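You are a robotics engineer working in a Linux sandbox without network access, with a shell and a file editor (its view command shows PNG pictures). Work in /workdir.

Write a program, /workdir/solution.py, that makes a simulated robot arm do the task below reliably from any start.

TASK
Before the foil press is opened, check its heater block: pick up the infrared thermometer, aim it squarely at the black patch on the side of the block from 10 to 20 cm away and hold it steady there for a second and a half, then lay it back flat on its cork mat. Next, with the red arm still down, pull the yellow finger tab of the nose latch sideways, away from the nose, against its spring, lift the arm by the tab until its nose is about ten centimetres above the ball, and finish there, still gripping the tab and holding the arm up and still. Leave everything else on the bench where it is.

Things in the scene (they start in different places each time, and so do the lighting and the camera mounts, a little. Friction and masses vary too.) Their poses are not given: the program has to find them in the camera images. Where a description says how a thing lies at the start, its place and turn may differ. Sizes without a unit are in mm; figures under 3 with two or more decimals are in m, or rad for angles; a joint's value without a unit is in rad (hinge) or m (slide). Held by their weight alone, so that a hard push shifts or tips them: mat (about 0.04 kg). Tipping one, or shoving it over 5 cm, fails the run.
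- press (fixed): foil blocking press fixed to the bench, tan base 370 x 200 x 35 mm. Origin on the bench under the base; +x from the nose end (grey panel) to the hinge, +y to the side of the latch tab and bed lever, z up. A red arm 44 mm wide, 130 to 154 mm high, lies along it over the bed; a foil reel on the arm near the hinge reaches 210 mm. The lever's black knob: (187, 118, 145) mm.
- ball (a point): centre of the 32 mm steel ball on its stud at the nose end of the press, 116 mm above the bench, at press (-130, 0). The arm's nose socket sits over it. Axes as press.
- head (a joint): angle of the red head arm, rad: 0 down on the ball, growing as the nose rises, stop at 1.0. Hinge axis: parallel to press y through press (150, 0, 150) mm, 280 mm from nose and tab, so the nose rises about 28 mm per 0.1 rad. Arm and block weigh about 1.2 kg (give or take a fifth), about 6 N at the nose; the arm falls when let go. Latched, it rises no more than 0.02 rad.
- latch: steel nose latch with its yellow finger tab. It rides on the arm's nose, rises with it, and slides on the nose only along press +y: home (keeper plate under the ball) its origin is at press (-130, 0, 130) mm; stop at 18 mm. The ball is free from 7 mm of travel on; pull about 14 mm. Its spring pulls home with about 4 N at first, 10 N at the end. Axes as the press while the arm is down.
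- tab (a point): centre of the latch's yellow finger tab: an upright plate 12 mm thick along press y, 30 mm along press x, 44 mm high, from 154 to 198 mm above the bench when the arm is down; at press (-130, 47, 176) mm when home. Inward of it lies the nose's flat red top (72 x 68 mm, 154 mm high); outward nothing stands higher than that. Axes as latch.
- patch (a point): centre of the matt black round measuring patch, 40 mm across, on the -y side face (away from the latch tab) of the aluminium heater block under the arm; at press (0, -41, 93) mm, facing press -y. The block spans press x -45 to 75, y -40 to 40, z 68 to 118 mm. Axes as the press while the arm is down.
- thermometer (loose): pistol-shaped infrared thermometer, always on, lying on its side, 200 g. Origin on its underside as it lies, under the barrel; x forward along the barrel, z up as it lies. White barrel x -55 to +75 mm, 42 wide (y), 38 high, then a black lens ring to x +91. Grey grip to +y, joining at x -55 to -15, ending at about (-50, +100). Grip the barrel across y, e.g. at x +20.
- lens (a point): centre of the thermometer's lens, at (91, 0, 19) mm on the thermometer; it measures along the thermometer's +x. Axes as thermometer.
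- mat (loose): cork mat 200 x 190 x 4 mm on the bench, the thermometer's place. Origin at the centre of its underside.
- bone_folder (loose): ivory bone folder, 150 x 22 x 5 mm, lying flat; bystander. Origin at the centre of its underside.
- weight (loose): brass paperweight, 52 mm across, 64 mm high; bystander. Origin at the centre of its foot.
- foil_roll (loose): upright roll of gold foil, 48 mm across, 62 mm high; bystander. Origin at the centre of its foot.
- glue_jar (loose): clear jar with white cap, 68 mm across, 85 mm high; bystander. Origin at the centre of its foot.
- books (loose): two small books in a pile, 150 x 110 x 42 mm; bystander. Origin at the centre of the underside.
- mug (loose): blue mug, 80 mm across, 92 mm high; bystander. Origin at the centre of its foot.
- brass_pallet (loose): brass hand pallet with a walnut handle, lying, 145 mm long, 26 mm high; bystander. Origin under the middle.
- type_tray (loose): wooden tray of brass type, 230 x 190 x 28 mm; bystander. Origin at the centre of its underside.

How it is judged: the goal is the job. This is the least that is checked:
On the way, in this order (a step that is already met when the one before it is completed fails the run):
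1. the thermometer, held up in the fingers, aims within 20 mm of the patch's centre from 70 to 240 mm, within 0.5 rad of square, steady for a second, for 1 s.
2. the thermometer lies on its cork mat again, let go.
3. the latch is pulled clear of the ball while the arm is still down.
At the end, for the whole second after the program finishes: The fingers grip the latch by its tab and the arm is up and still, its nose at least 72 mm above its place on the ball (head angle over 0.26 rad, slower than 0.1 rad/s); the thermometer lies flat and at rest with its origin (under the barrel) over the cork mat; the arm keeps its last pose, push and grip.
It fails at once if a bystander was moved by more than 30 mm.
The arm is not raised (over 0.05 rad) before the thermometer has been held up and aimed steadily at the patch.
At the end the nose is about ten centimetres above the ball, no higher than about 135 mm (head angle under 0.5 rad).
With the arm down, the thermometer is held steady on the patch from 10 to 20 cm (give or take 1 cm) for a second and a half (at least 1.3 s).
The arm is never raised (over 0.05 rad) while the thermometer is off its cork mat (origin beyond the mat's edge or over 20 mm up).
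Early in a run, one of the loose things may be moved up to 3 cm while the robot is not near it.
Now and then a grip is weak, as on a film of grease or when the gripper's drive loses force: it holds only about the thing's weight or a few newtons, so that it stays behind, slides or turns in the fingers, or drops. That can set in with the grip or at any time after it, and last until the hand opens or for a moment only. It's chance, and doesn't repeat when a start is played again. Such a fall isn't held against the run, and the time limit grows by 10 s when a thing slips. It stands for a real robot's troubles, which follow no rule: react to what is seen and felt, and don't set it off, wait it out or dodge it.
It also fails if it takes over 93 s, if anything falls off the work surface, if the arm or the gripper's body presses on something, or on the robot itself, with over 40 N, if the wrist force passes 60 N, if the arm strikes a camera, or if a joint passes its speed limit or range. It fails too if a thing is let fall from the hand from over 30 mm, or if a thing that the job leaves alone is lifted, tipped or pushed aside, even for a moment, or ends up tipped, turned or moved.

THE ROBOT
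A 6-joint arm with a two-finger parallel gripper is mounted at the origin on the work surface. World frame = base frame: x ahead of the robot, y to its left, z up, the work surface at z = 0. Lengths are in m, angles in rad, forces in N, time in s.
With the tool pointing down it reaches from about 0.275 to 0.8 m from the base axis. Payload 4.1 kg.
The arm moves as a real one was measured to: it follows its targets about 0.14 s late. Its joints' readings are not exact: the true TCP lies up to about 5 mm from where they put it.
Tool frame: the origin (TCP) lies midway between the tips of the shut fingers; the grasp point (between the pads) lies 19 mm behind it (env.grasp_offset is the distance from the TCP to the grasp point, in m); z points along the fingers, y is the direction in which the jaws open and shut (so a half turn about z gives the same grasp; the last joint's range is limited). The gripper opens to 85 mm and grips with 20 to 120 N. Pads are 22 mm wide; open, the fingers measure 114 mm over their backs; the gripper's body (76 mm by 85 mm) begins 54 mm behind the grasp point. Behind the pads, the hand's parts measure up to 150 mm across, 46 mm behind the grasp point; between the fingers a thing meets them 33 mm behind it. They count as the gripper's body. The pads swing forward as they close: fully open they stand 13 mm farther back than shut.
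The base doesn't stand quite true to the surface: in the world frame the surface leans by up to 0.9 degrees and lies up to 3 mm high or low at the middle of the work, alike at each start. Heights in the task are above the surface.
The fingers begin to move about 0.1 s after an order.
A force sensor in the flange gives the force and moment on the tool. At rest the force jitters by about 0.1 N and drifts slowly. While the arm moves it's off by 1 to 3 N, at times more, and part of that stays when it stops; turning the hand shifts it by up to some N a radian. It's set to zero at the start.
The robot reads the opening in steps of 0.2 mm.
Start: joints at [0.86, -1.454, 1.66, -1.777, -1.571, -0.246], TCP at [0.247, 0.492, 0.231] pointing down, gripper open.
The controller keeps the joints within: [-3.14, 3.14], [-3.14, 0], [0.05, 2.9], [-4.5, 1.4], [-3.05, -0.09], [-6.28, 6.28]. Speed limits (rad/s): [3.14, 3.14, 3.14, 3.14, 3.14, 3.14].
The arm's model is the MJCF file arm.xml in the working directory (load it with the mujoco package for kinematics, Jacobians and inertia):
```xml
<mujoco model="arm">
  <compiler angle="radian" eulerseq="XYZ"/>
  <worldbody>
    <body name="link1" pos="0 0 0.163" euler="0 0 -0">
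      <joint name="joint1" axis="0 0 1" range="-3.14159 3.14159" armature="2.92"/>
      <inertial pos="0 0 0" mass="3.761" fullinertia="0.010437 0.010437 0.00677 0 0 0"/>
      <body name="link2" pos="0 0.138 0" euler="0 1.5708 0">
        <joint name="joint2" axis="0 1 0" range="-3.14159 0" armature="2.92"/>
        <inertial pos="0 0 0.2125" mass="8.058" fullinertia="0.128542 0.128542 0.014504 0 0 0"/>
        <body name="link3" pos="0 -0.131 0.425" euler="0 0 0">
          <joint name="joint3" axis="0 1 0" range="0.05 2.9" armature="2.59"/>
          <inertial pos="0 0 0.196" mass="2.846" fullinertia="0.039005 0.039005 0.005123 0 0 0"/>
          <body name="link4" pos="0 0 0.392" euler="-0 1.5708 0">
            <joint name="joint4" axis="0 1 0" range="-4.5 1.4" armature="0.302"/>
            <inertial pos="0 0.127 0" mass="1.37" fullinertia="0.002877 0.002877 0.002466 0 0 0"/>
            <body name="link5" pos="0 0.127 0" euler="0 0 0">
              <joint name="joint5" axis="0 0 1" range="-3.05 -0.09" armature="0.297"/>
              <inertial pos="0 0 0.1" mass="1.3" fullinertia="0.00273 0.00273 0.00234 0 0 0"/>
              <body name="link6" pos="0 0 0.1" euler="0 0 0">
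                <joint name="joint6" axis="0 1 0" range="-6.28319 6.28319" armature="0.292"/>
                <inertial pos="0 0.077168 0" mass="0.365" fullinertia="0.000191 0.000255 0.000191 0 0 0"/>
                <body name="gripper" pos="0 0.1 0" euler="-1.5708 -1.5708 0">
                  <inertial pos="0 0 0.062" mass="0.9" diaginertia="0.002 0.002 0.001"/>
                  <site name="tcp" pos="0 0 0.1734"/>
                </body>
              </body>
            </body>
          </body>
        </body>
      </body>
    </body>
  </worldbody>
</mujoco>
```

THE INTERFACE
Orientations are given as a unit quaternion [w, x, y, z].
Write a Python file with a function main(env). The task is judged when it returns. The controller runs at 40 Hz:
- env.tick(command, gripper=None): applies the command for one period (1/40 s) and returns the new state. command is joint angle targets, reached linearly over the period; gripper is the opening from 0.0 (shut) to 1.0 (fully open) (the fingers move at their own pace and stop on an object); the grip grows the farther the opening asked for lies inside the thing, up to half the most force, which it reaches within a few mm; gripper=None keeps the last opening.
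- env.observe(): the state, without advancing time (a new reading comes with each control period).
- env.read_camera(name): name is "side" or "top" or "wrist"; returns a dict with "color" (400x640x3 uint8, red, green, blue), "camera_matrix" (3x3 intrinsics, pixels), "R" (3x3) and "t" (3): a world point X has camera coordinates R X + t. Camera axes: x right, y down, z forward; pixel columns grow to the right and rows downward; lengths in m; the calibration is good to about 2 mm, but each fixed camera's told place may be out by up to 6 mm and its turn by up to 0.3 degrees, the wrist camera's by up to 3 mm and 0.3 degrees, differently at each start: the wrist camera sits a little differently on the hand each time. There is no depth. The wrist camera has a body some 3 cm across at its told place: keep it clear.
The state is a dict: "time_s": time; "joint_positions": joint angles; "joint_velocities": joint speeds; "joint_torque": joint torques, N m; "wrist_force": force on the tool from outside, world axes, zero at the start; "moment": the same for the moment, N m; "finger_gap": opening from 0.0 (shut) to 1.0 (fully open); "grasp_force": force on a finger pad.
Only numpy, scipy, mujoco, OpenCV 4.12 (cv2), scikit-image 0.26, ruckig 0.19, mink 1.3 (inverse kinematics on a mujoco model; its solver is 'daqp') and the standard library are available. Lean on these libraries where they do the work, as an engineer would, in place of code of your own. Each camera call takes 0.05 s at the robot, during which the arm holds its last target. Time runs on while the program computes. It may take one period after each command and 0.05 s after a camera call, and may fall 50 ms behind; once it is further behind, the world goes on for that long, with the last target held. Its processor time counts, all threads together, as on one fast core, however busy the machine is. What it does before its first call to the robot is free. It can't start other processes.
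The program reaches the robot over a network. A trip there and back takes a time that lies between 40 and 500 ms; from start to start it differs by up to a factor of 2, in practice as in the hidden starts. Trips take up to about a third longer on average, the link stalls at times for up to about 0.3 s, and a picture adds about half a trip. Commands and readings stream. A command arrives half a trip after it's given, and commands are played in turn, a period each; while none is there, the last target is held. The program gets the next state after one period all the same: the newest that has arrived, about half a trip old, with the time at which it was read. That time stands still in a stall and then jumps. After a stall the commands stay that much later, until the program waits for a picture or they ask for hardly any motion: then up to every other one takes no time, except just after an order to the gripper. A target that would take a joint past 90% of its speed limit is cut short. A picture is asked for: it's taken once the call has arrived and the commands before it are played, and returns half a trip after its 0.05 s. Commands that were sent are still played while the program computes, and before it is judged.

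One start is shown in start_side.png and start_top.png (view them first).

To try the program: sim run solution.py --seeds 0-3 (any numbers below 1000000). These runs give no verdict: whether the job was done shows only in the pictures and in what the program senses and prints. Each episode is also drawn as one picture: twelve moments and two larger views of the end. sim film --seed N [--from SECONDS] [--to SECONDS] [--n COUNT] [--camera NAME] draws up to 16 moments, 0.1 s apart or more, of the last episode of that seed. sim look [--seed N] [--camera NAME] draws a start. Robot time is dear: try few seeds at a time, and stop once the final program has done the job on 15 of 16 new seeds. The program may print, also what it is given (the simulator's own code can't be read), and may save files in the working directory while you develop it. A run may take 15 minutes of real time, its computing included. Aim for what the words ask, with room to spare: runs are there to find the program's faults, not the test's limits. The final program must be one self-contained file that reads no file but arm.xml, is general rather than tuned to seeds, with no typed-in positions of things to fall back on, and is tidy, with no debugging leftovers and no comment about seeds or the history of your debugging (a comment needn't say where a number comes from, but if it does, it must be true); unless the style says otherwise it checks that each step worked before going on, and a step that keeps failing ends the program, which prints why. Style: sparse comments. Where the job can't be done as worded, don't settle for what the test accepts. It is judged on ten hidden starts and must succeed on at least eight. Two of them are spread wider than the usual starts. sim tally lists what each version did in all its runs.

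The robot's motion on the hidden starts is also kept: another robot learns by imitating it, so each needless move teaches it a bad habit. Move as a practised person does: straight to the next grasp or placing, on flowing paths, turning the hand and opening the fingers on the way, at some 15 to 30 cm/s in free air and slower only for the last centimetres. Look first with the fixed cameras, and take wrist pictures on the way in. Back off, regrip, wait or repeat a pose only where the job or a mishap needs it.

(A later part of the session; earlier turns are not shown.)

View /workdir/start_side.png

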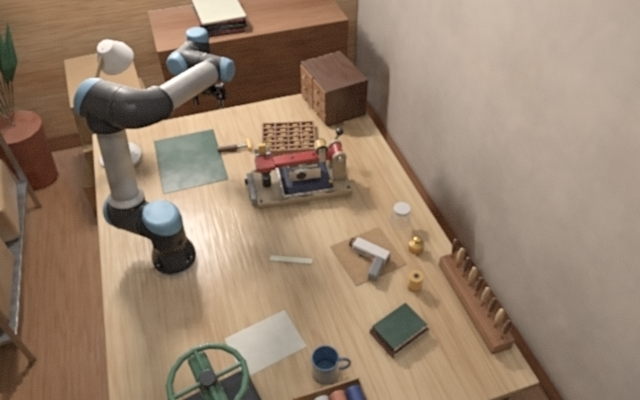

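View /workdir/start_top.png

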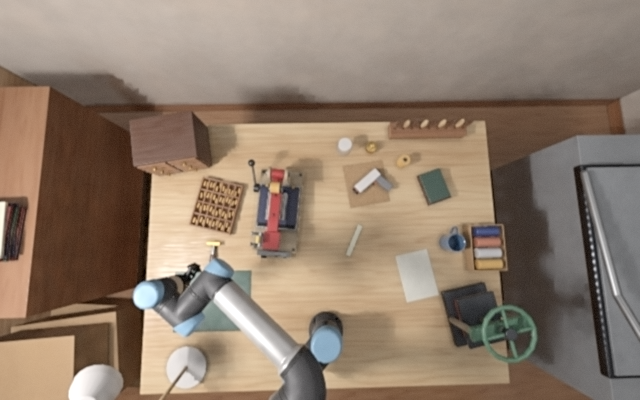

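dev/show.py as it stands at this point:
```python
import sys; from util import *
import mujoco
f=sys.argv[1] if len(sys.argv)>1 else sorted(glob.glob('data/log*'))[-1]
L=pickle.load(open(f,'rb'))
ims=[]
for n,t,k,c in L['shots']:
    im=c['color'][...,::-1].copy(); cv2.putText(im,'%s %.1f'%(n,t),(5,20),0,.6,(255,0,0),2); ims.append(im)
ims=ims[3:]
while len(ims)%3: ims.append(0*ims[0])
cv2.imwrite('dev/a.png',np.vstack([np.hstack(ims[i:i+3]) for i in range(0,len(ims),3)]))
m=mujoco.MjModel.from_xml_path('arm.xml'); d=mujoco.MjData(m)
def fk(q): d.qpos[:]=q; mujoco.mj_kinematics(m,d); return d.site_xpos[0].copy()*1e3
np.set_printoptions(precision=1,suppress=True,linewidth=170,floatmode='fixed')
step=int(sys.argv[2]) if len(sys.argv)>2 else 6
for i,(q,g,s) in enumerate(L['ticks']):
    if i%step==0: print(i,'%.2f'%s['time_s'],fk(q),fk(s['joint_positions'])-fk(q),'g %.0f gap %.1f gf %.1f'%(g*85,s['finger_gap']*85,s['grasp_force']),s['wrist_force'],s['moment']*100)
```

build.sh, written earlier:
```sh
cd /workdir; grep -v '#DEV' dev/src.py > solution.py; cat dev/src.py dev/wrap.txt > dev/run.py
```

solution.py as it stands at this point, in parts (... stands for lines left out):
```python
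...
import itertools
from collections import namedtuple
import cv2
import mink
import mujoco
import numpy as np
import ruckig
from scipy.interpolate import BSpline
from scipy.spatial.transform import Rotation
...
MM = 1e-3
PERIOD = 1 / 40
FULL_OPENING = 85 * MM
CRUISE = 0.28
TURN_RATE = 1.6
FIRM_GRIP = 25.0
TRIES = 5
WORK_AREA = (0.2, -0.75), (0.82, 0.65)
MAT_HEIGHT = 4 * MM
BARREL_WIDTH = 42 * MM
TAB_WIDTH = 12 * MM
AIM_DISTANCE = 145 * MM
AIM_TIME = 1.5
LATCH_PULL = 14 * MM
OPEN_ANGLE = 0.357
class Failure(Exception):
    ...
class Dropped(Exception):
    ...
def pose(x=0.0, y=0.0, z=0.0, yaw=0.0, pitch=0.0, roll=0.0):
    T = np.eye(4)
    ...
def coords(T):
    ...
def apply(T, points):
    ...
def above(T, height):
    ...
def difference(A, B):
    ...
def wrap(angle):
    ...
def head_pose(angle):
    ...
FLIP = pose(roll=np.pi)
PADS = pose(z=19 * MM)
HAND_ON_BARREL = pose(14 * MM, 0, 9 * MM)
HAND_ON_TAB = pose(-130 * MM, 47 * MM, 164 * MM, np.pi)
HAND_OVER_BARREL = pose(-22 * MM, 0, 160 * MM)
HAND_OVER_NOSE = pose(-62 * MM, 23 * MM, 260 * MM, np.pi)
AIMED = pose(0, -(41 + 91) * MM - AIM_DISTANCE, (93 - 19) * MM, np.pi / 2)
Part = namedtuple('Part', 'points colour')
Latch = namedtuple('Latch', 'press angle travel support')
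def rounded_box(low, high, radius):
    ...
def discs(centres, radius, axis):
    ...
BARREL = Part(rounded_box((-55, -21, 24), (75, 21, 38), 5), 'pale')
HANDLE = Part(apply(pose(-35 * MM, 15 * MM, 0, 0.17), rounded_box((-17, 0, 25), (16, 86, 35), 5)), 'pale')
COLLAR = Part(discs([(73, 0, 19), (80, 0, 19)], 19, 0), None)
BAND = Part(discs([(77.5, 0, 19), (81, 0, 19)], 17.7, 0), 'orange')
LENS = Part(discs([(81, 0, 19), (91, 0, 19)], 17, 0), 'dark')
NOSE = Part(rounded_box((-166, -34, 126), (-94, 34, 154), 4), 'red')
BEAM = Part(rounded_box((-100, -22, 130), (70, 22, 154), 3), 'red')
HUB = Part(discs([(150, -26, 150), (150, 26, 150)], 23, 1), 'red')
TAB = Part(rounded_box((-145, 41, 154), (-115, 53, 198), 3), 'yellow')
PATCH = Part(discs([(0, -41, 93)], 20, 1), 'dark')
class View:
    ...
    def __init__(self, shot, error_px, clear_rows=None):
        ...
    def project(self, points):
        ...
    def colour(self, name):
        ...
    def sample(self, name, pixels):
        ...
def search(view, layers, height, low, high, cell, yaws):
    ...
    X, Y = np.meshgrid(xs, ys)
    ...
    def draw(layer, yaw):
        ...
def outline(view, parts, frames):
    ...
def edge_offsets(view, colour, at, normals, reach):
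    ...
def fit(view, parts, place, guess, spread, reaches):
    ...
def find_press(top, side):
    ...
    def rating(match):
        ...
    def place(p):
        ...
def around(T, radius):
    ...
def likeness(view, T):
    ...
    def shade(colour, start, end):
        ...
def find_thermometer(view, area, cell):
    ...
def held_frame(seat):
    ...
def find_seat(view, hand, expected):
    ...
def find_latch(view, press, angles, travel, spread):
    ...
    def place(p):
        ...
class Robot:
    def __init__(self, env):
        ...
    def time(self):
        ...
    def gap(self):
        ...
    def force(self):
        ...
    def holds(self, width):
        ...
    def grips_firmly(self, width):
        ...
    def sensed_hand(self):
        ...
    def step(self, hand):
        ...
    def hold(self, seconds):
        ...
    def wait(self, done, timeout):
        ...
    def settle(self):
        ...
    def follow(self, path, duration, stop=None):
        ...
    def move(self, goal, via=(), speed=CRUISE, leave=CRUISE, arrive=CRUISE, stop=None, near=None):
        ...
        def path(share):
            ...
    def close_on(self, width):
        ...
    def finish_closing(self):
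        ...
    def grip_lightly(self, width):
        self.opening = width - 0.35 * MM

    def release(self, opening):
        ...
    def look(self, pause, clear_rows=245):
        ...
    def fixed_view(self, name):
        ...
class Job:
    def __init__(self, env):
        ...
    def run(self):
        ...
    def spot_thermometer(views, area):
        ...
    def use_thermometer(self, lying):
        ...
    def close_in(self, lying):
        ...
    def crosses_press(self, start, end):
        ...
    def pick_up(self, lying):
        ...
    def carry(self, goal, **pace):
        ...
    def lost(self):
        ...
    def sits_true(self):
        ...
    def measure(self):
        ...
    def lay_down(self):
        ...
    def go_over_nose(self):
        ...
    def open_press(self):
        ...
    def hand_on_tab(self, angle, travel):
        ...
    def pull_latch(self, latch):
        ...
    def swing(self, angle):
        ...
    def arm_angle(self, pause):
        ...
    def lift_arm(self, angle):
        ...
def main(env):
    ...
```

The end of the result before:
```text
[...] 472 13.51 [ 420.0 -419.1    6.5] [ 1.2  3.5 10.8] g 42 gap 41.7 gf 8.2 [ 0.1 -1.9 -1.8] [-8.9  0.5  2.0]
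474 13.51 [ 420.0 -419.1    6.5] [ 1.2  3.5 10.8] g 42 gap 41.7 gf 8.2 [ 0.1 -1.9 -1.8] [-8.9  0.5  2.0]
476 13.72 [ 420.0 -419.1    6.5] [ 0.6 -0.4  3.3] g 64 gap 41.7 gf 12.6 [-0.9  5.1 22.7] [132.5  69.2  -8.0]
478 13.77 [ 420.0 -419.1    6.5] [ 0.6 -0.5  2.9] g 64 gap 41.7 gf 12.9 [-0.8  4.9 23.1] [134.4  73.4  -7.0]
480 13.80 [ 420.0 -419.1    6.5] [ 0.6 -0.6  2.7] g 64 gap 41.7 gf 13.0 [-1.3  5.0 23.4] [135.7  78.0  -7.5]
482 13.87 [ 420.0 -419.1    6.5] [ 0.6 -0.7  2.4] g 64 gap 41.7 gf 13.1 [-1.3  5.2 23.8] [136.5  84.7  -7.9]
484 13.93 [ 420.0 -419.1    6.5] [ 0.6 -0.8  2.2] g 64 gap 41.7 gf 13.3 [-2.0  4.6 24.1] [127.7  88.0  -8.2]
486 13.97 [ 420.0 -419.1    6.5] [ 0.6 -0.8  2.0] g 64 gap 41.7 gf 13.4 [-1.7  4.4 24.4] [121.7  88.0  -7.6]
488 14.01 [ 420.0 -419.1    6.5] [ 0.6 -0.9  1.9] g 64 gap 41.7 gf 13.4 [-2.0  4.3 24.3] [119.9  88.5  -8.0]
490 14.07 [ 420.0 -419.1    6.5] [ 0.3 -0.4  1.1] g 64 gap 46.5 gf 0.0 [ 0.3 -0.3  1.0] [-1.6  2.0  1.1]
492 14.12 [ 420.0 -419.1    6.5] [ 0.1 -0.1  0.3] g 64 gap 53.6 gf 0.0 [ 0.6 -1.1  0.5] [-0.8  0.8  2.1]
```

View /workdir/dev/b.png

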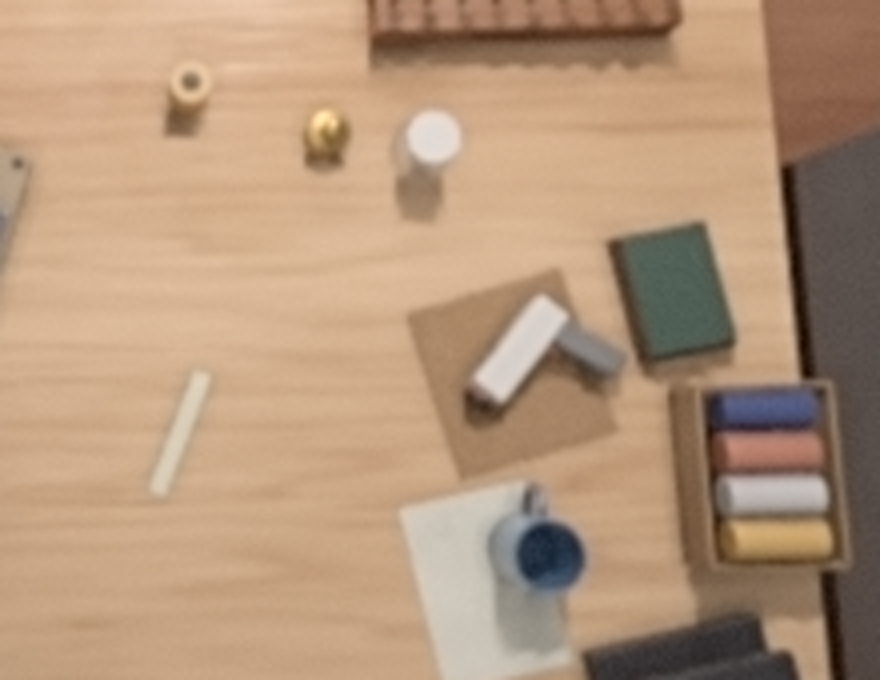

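```bash
cd /workdir; sed -i 's/width - 0.35 \* MM/width - 0.45 * MM/' dev/src.py; sh dev/build.sh
mk(){ (cat dev/run.py dev/inj.txt; echo "PLAN=$2") > dev/$1.py; }
mk injA "[(1,45,53,41.92),(3,72,76,36)]"; sim run dev/injA.py --seeds 11; mk injB "[(1,100,112,41.9),(3,95,101,40)]"; sim run dev/injB.py --seeds 14
```

```text
seed 11: ran (35.29 s, 0.83 s of it while the program computed)
  peaks (forces smoothed over 0.04 s; joint_speed as a share of its limit): {'wrist_N': 37.04, 'joint_speed': 0.31}
  printed:
    press 0.8401748538017273 [0.543  0.1499 0.0149] [0.5523 0.1526 0.0145] 0.47019867549668876
    thermo [ 0.3772 -0.3701  0.004   1.2355] 0.83 0.89
    thermo [ 0.3855 -0.3743  0.0025  1.2641] 0.81 0.85
    seat [-0.     -0.0005  0.0013  0.0084  0.0447] 0.91 0 0
    seat [-0.0028  0.0003 -0.0013  0.0073 -0.0861] 0.67 0.25 -0.015
    the thermometer has shifted in the fingers at 8.7 s
    thermo [ 0.387  -0.3726  0.0024  1.2534] 0.81 0.85
    seat [0.     0.     0.0013 0.0126 0.0466] 0.9 0 0
    the thermometer slipped out at 15.5 s
    thermo [ 0.3938 -0.3732  0.003   1.2489] 0.83 0.89
    seat [ 0.     -0.      0.0008  0.0102  0.0482] 0.89 0 0
    seat [0.0002 0.0004 0.0037 0.0012 0.0549] 0.79 0 0
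    seat [0.0003 0.0002 0.0031 0.0039 0.0541] 0.78 0 0
    thermo [ 0.3875 -0.3694  0.004   1.2262] 0.86 0.91
    latch [ 0.0136 -0.0045 -0.0017  0.004  -0.      0.    ] 0.87
    latch [ 0.     -0.001   0.     -0.      0.      0.0144] 0.29
    pull force [-1.0243 -9.4082  4.3265]
    latch [ 0.      0.     -0.      0.      0.3631  0.0131] 0.71
    lift force [-7.6275 -7.5212 -2.2429] 0.011217213114754099
    done at 33.9 s
    /workdir/data/log_1799222282256409058.pkl
seed 11 drawn, picture: /workdir/pics/film_23_11.png
1 run
seed 14: stopped at 10.06 s: the force at the wrist passed 60 N (10.06 s, 0.28 s of it while the program computed)
  peaks (forces smoothed over 0.04 s; joint_speed as a share of its limit): {'wrist_N': 67.23, 'joint_speed': 0.26}
  printed:
    press 0.8982424139976501 [ 0.5524  0.0702 -0.231 ] [ 0.556   0.0636 -0.2314] 0.5822784810126582
    thermo [ 0.5074 -0.2515  0.004   1.2913] 0.91 0.94
    thermo [ 0.5091 -0.2596  0.0038  1.3171] 0.9 0.97
    seat [-0.0002 -0.0004  0.0013  0.0069  0.0229] 0.84 0 0
    seat [-0.     -0.0001  0.0015  0.0053  0.0071] 0.88 0 0
    seat [ 0.0001 -0.      0.0015  0.0056  0.0087] 0.89 0 0
seed 14 drawn, picture: /workdir/pics/film_24_14.png
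1 run
```

```bash
cd /workdir; sim film --seed 14 --from 9.0 --to 10.1 --n 12 --camera wrist; ls -t pics | head -3; python dev/show.py data/log_1799222282256409058.pkl 3 > /tmp/o; awk '$2>8.5 && $2<11.3' /tmp/o; echo; awk '$2>13.8 && $2<15.7' /tmp/o; cp pics/$(ls -t pics | head -1) dev/b.png
```

View /workdir/dev/b.png

View /workdir/dev/a.png

```text
picture: /workdir/pics/part_1_14.png
part_1_14.png
film_24_14.png
film_23_11.png
294 8.51 [ 550.6 -112.0   81.5] [-1.1 -1.4  0.7] g 0 gap 40.5 gf 65.0 [ 1.2  0.1 -2.7] [ 7.4 -7.3 -0.7]
297 8.93 [ 550.6 -112.0   81.6] [-0.1  0.1 -0.3] g 0 gap 40.5 gf 65.0 [ 0.3 -0.2 -2.1] [ 0.1 -2.9 -0.4]
300 9.00 [ 550.2 -112.7   82.7] [ 0.3  0.7 -1.4] g 0 gap 40.5 gf 65.0 [ 0.4 -0.2 -2.2] [ 0.5 -2.9  0.3]
303 9.07 [ 547.9 -116.1   84.3] [ 2.5  4.2 -3.0] g 0 gap 40.5 gf 65.0 [ 0.1 -0.3 -2.2] [ 0.3 -3.9 -0.6]
306 9.14 [ 543.2 -123.4   85.9] [ 7.1 11.3 -4.3] g 0 gap 40.5 gf 65.0 [ 0.6 -0.1 -2.1] [ 5.2 -6.0 -0.7]
309 9.22 [ 535.9 -134.7   87.2] [13.6 21.3 -4.5] g 0 gap 40.5 gf 65.0 [ 1.3  0.0 -1.8] [10.4 -9.9 -0.5]
312 9.30 [ 526.4 -149.4   88.0] [20.2 31.6 -3.8] g 0 gap 40.5 gf 65.0 [ 1.2  1.0 -1.9] [ 15.6 -10.7  -1.0]
315 9.38 [ 515.5 -166.2   88.2] [25.5 39.5 -2.3] g 0 gap 40.5 gf 65.0 [ 1.7  1.5 -2.2] [ 15.9 -12.3  -1.6]
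318 9.43 [ 504.4 -183.4   87.8] [31.9 49.4 -1.1] g 0 gap 40.5 gf 65.0 [ 1.3  1.6 -2.0] [ 15.8 -11.6  -0.8]
321 9.53 [ 493.2 -200.7   86.8] [32.3 49.6  0.8] g 0 gap 40.5 gf 65.1 [ 1.1  0.0 -2.9] [ 5.7 -3.2 -1.2]
324 9.60 [ 482.1 -217.9   85.3] [33.7 51.7  2.4] g 0 gap 40.5 gf 65.1 [ 0.7  1.0 -1.8] [11.6 -6.3 -0.8]
327 9.68 [ 471.0 -235.1   83.3] [33.1 50.6  4.0] g 0 gap 40.5 gf 65.1 [ 1.3 -0.8 -2.6] [ 6.3 -1.5 -0.4]
330 9.76 [ 459.9 -252.2   80.7] [33.8 51.7  5.7] g 0 gap 40.5 gf 65.1 [ 0.9  0.7 -1.9] [13.4 -4.9 -1.8]
333 9.82 [ 448.8 -269.3   77.4] [36.6 56.0  8.0] g 0 gap 40.5 gf 65.1 [ 0.8 -0.3 -2.0] [13.3 -5.2 -0.7]
336 9.90 [ 437.9 -286.2   73.3] [35.5 54.2 10.0] g 0 gap 40.5 gf 65.1 [ 0.3 -0.6 -1.4] [14.8 -4.8 -0.8]
339 9.97 [ 427.0 -303.0   68.1] [35.3 53.9 12.7] g 0 gap 40.5 gf 65.1 [ 1.0  0.6 -1.2] [15.4 -4.5 -0.5]
342 10.03 [ 416.4 -319.4   61.6] [37.4 57.1 16.8] g 0 gap 40.5 gf 65.1 [ 0.9  0.6 -1.2] [16.7 -5.3 -1.9]
345 10.12 [ 406.3 -335.1   53.0] [34.2 52.1 20.6] g 42 gap 40.5 gf 65.1 [ 0.8  0.7 -0.6] [19.1 -5.9 -1.6]
348 10.20 [ 398.3 -347.5   43.0] [31.4 47.7 25.5] g 42 gap 40.5 gf 65.1 [ 0.8 -0.1 -1.9] [19.0 -6.1 -1.1]
351 10.26 [ 393.7 -354.6   34.0] [27.7 42.0 29.6] g 42 gap 40.5 gf 65.1 [ 1.3  0.3 -1.2] [19.8 -6.2 -1.2]
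354 10.35 [ 391.4 -358.1   26.6] [17.8 26.7 27.2] g 42 gap 41.7 gf 11.9 [ 0.5 -1.0 -1.9] [10.9 -1.8 -1.1]
357 10.43 [ 390.4 -359.6   21.2] [10.1 15.1 22.5] g 42 gap 41.7 gf 11.8 [-0.4 -0.1 -1.0] [10.1 -0.5 -1.1]
360 10.51 [ 390.1 -360.2   17.7] [ 5.3  8.1 17.4] g 42 gap 41.7 gf 11.8 [ 0.6 -0.0 -2.2] [14.9 -2.9 -0.5]
363 10.57 [ 390.0 -360.3   15.6] [ 2.6  4.3 12.9] g 42 gap 41.7 gf 11.8 [-0.0 -0.5 -2.5] [18.9 -6.1 -0.4]
366 10.65 [ 389.9 -360.3   14.5] [1.1 1.9 8.4] g 42 gap 41.7 gf 12.4 [0.6 0.8 2.0] [21.3  8.7 -4.3]
369 10.72 [ 389.9 -360.3   14.0] [0.5 0.7 5.0] g 42 gap 41.7 gf 12.4 [0.9 1.2 2.5] [32.2  1.3 -4.4]
372 10.79 [ 389.9 -360.3   13.9] [ 0.6 -0.2  4.0] g 42 gap 41.7 gf 15.8 [-4.7 10.4 32.1] [197.4 198.3 -38.9]
375 10.88 [ 389.9 -360.3   13.9] [ 0.5 -0.7  2.9] g 64 gap 41.7 gf 16.6 [-6.3 10.5 34.4] [192.8 240.4 -44.2]
378 10.95 [ 389.9 -360.3   13.9] [ 0.5 -0.8  2.3] g 64 gap 41.7 gf 17.0 [-6.8 10.3 35.3] [189.9 258.9 -45.9]
381 11.03 [ 389.9 -360.3   13.9] [ 0.5 -0.9  2.0] g 64 gap 41.7 gf 17.2 [-7.0 10.3 35.6] [190.8 268.6 -46.6]
384 11.10 [ 389.9 -360.3   13.9] [ 0.2 -0.3  0.8] g 64 gap 48.8 gf 0.0 [ 0.2  0.5 -0.1] [23.2 -5.9 -1.1]
387 11.18 [ 389.9 -360.3   14.0] [ 0.0 -0.0  0.1] g 66 gap 59.5 gf 0.0 [0.3 0.4 0.3] [19.7 -6.6 -0.5]
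390 11.25 [ 389.9 -360.3   15.3] [ 0.0 -0.0 -1.4] g 66 gap 63.9 gf 0.0 [0.4 0.0 0.4] [19.2 -6.3 -0.9]

480 13.81 [ 391.4 -359.3   11.6] [-0.1 -0.1 14.3] g 49 gap 65.9 gf 0.0 [-0.8  0.1  0.1] [-0.9 -1.1  0.3]
483 13.89 [ 391.4 -359.3   11.4] [-0.1  0.1  7.1] g 46 gap 65.9 gf 0.0 [ 0.8 -0.2 -0.2] [-1.4  0.1 -0.6]
486 13.96 [ 391.4 -359.3   11.4] [-0.0  0.0  3.8] g 42 gap 63.9 gf 0.0 [ 0.6 -0.2 -0.1] [-1.3 -0.6 -0.7]
489 14.03 [ 391.4 -359.3   11.4] [-0.1  0.1  1.6] g 39 gap 55.2 gf 0.0 [0.1 0.2 0.3] [-1.2 -0.1 -0.0]
492 14.12 [ 391.4 -359.3   11.4] [-0.0  0.1  0.5] g 0 gap 47.6 gf 0.0 [ 0.4 -0.2  0.8] [-1.3 -0.2 -0.8]
495 14.44 [ 391.4 -359.3   11.4] [ 0.1 -0.1  0.3] g 0 gap 41.0 gf 60.2 [-0.5  1.2  6.7] [46.7 51.5 -1.9]
498 14.52 [ 391.4 -359.3   11.6] [ 0.1 -0.2  0.1] g 0 gap 41.0 gf 61.2 [-0.6  0.9  5.7] [28.8 36.9  9.9]
501 14.59 [ 391.4 -359.3   12.6] [ 0.0 -0.1 -1.1] g 0 gap 41.7 gf 7.7 [ 0.6 -0.8  1.4] [-14.4  -2.1   4.2]
504 14.65 [ 391.5 -359.1   15.1] [-0.1 -0.3 -3.6] g 0 gap 41.7 gf 6.4 [ 0.7 -0.6  1.0] [-13.3  -3.3   4.5]
507 14.72 [ 392.0 -358.4   19.9] [-0.6 -0.9 -8.2] g 0 gap 41.7 gf 5.8 [ 0.6 -0.3  0.3] [-3.3 -3.4  2.7]
510 14.82 [ 393.7 -355.7   28.0] [ -2.3  -3.4 -14.9] g 0 gap 41.7 gf 5.5 [ 0.7 -0.2 -0.2] [-4.9 -6.9  1.4]
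513 14.88 [ 398.3 -348.5   39.1] [ -6.8 -10.4 -24.2] g 0 gap 41.7 gf 5.2 [ 0.4  0.1 -0.4] [-6.2 -3.7  0.9]
516 14.96 [ 407.0 -335.1   51.1] [-14.9 -22.8 -31.1] g 0 gap 41.7 gf 4.5 [ 0.0 -0.2 -0.7] [-2.6 24.4 -2.0]
519 15.04 [ 417.0 -319.5   60.1] [-22.7 -34.9 -31.6] g 0 gap 41.7 gf 5.9 [-1.4 -1.8 -1.3] [-14.4  26.1  -2.3]
522 15.11 [ 427.6 -303.1   67.0] [-28.8 -44.7 -29.4] g 0 gap 41.4 gf 6.2 [-0.8 -1.8 -0.6] [-16.0  27.2  -1.0]
525 15.11 [ 438.3 -286.4   72.4] [-39.6 -61.4 -34.8] g 0 gap 41.4 gf 6.2 [-0.8 -1.8 -0.6] [-16.0  27.2  -1.0]
528 15.11 [ 449.2 -269.4   76.7] [-50.5 -78.4 -39.1] g 0 gap 41.4 gf 6.2 [-0.8 -1.8 -0.6] [-16.0  27.2  -1.0]
531 15.34 [ 459.9 -252.9   80.1] [-38.4 -60.4 -17.4] g 0 gap 7.6 gf 0.0 [0.8 1.6 0.7] [13.1 -9.4  0.2]
534 15.41 [ 466.1 -243.2   81.7] [-42.4 -66.2 -17.3] g 0 gap 0.2 gf 0.0 [-1.0 -1.8 -0.6] [-21.3  13.1   0.3]
537 15.48 [ 467.0 -241.9   81.9] [-37.5 -58.4 -14.3] g 0 gap 0.0 gf 0.0 [-1.1 -1.7 -0.4] [-15.3   9.7   0.1]
540 15.56 [ 467.0 -241.9   81.9] [-28.4 -44.6  -9.9] g 70 gap 0.0 gf 0.0 [-0.1 -1.2 -0.2] [-7.5  2.9 -1.2]
543 15.64 [ 467.0 -241.9   81.9] [-17.0 -27.1  -5.5] g 70 gap 0.0 gf 0.0 [2.3 0.2 1.6] [ 3.4 -3.5 -0.9]
```

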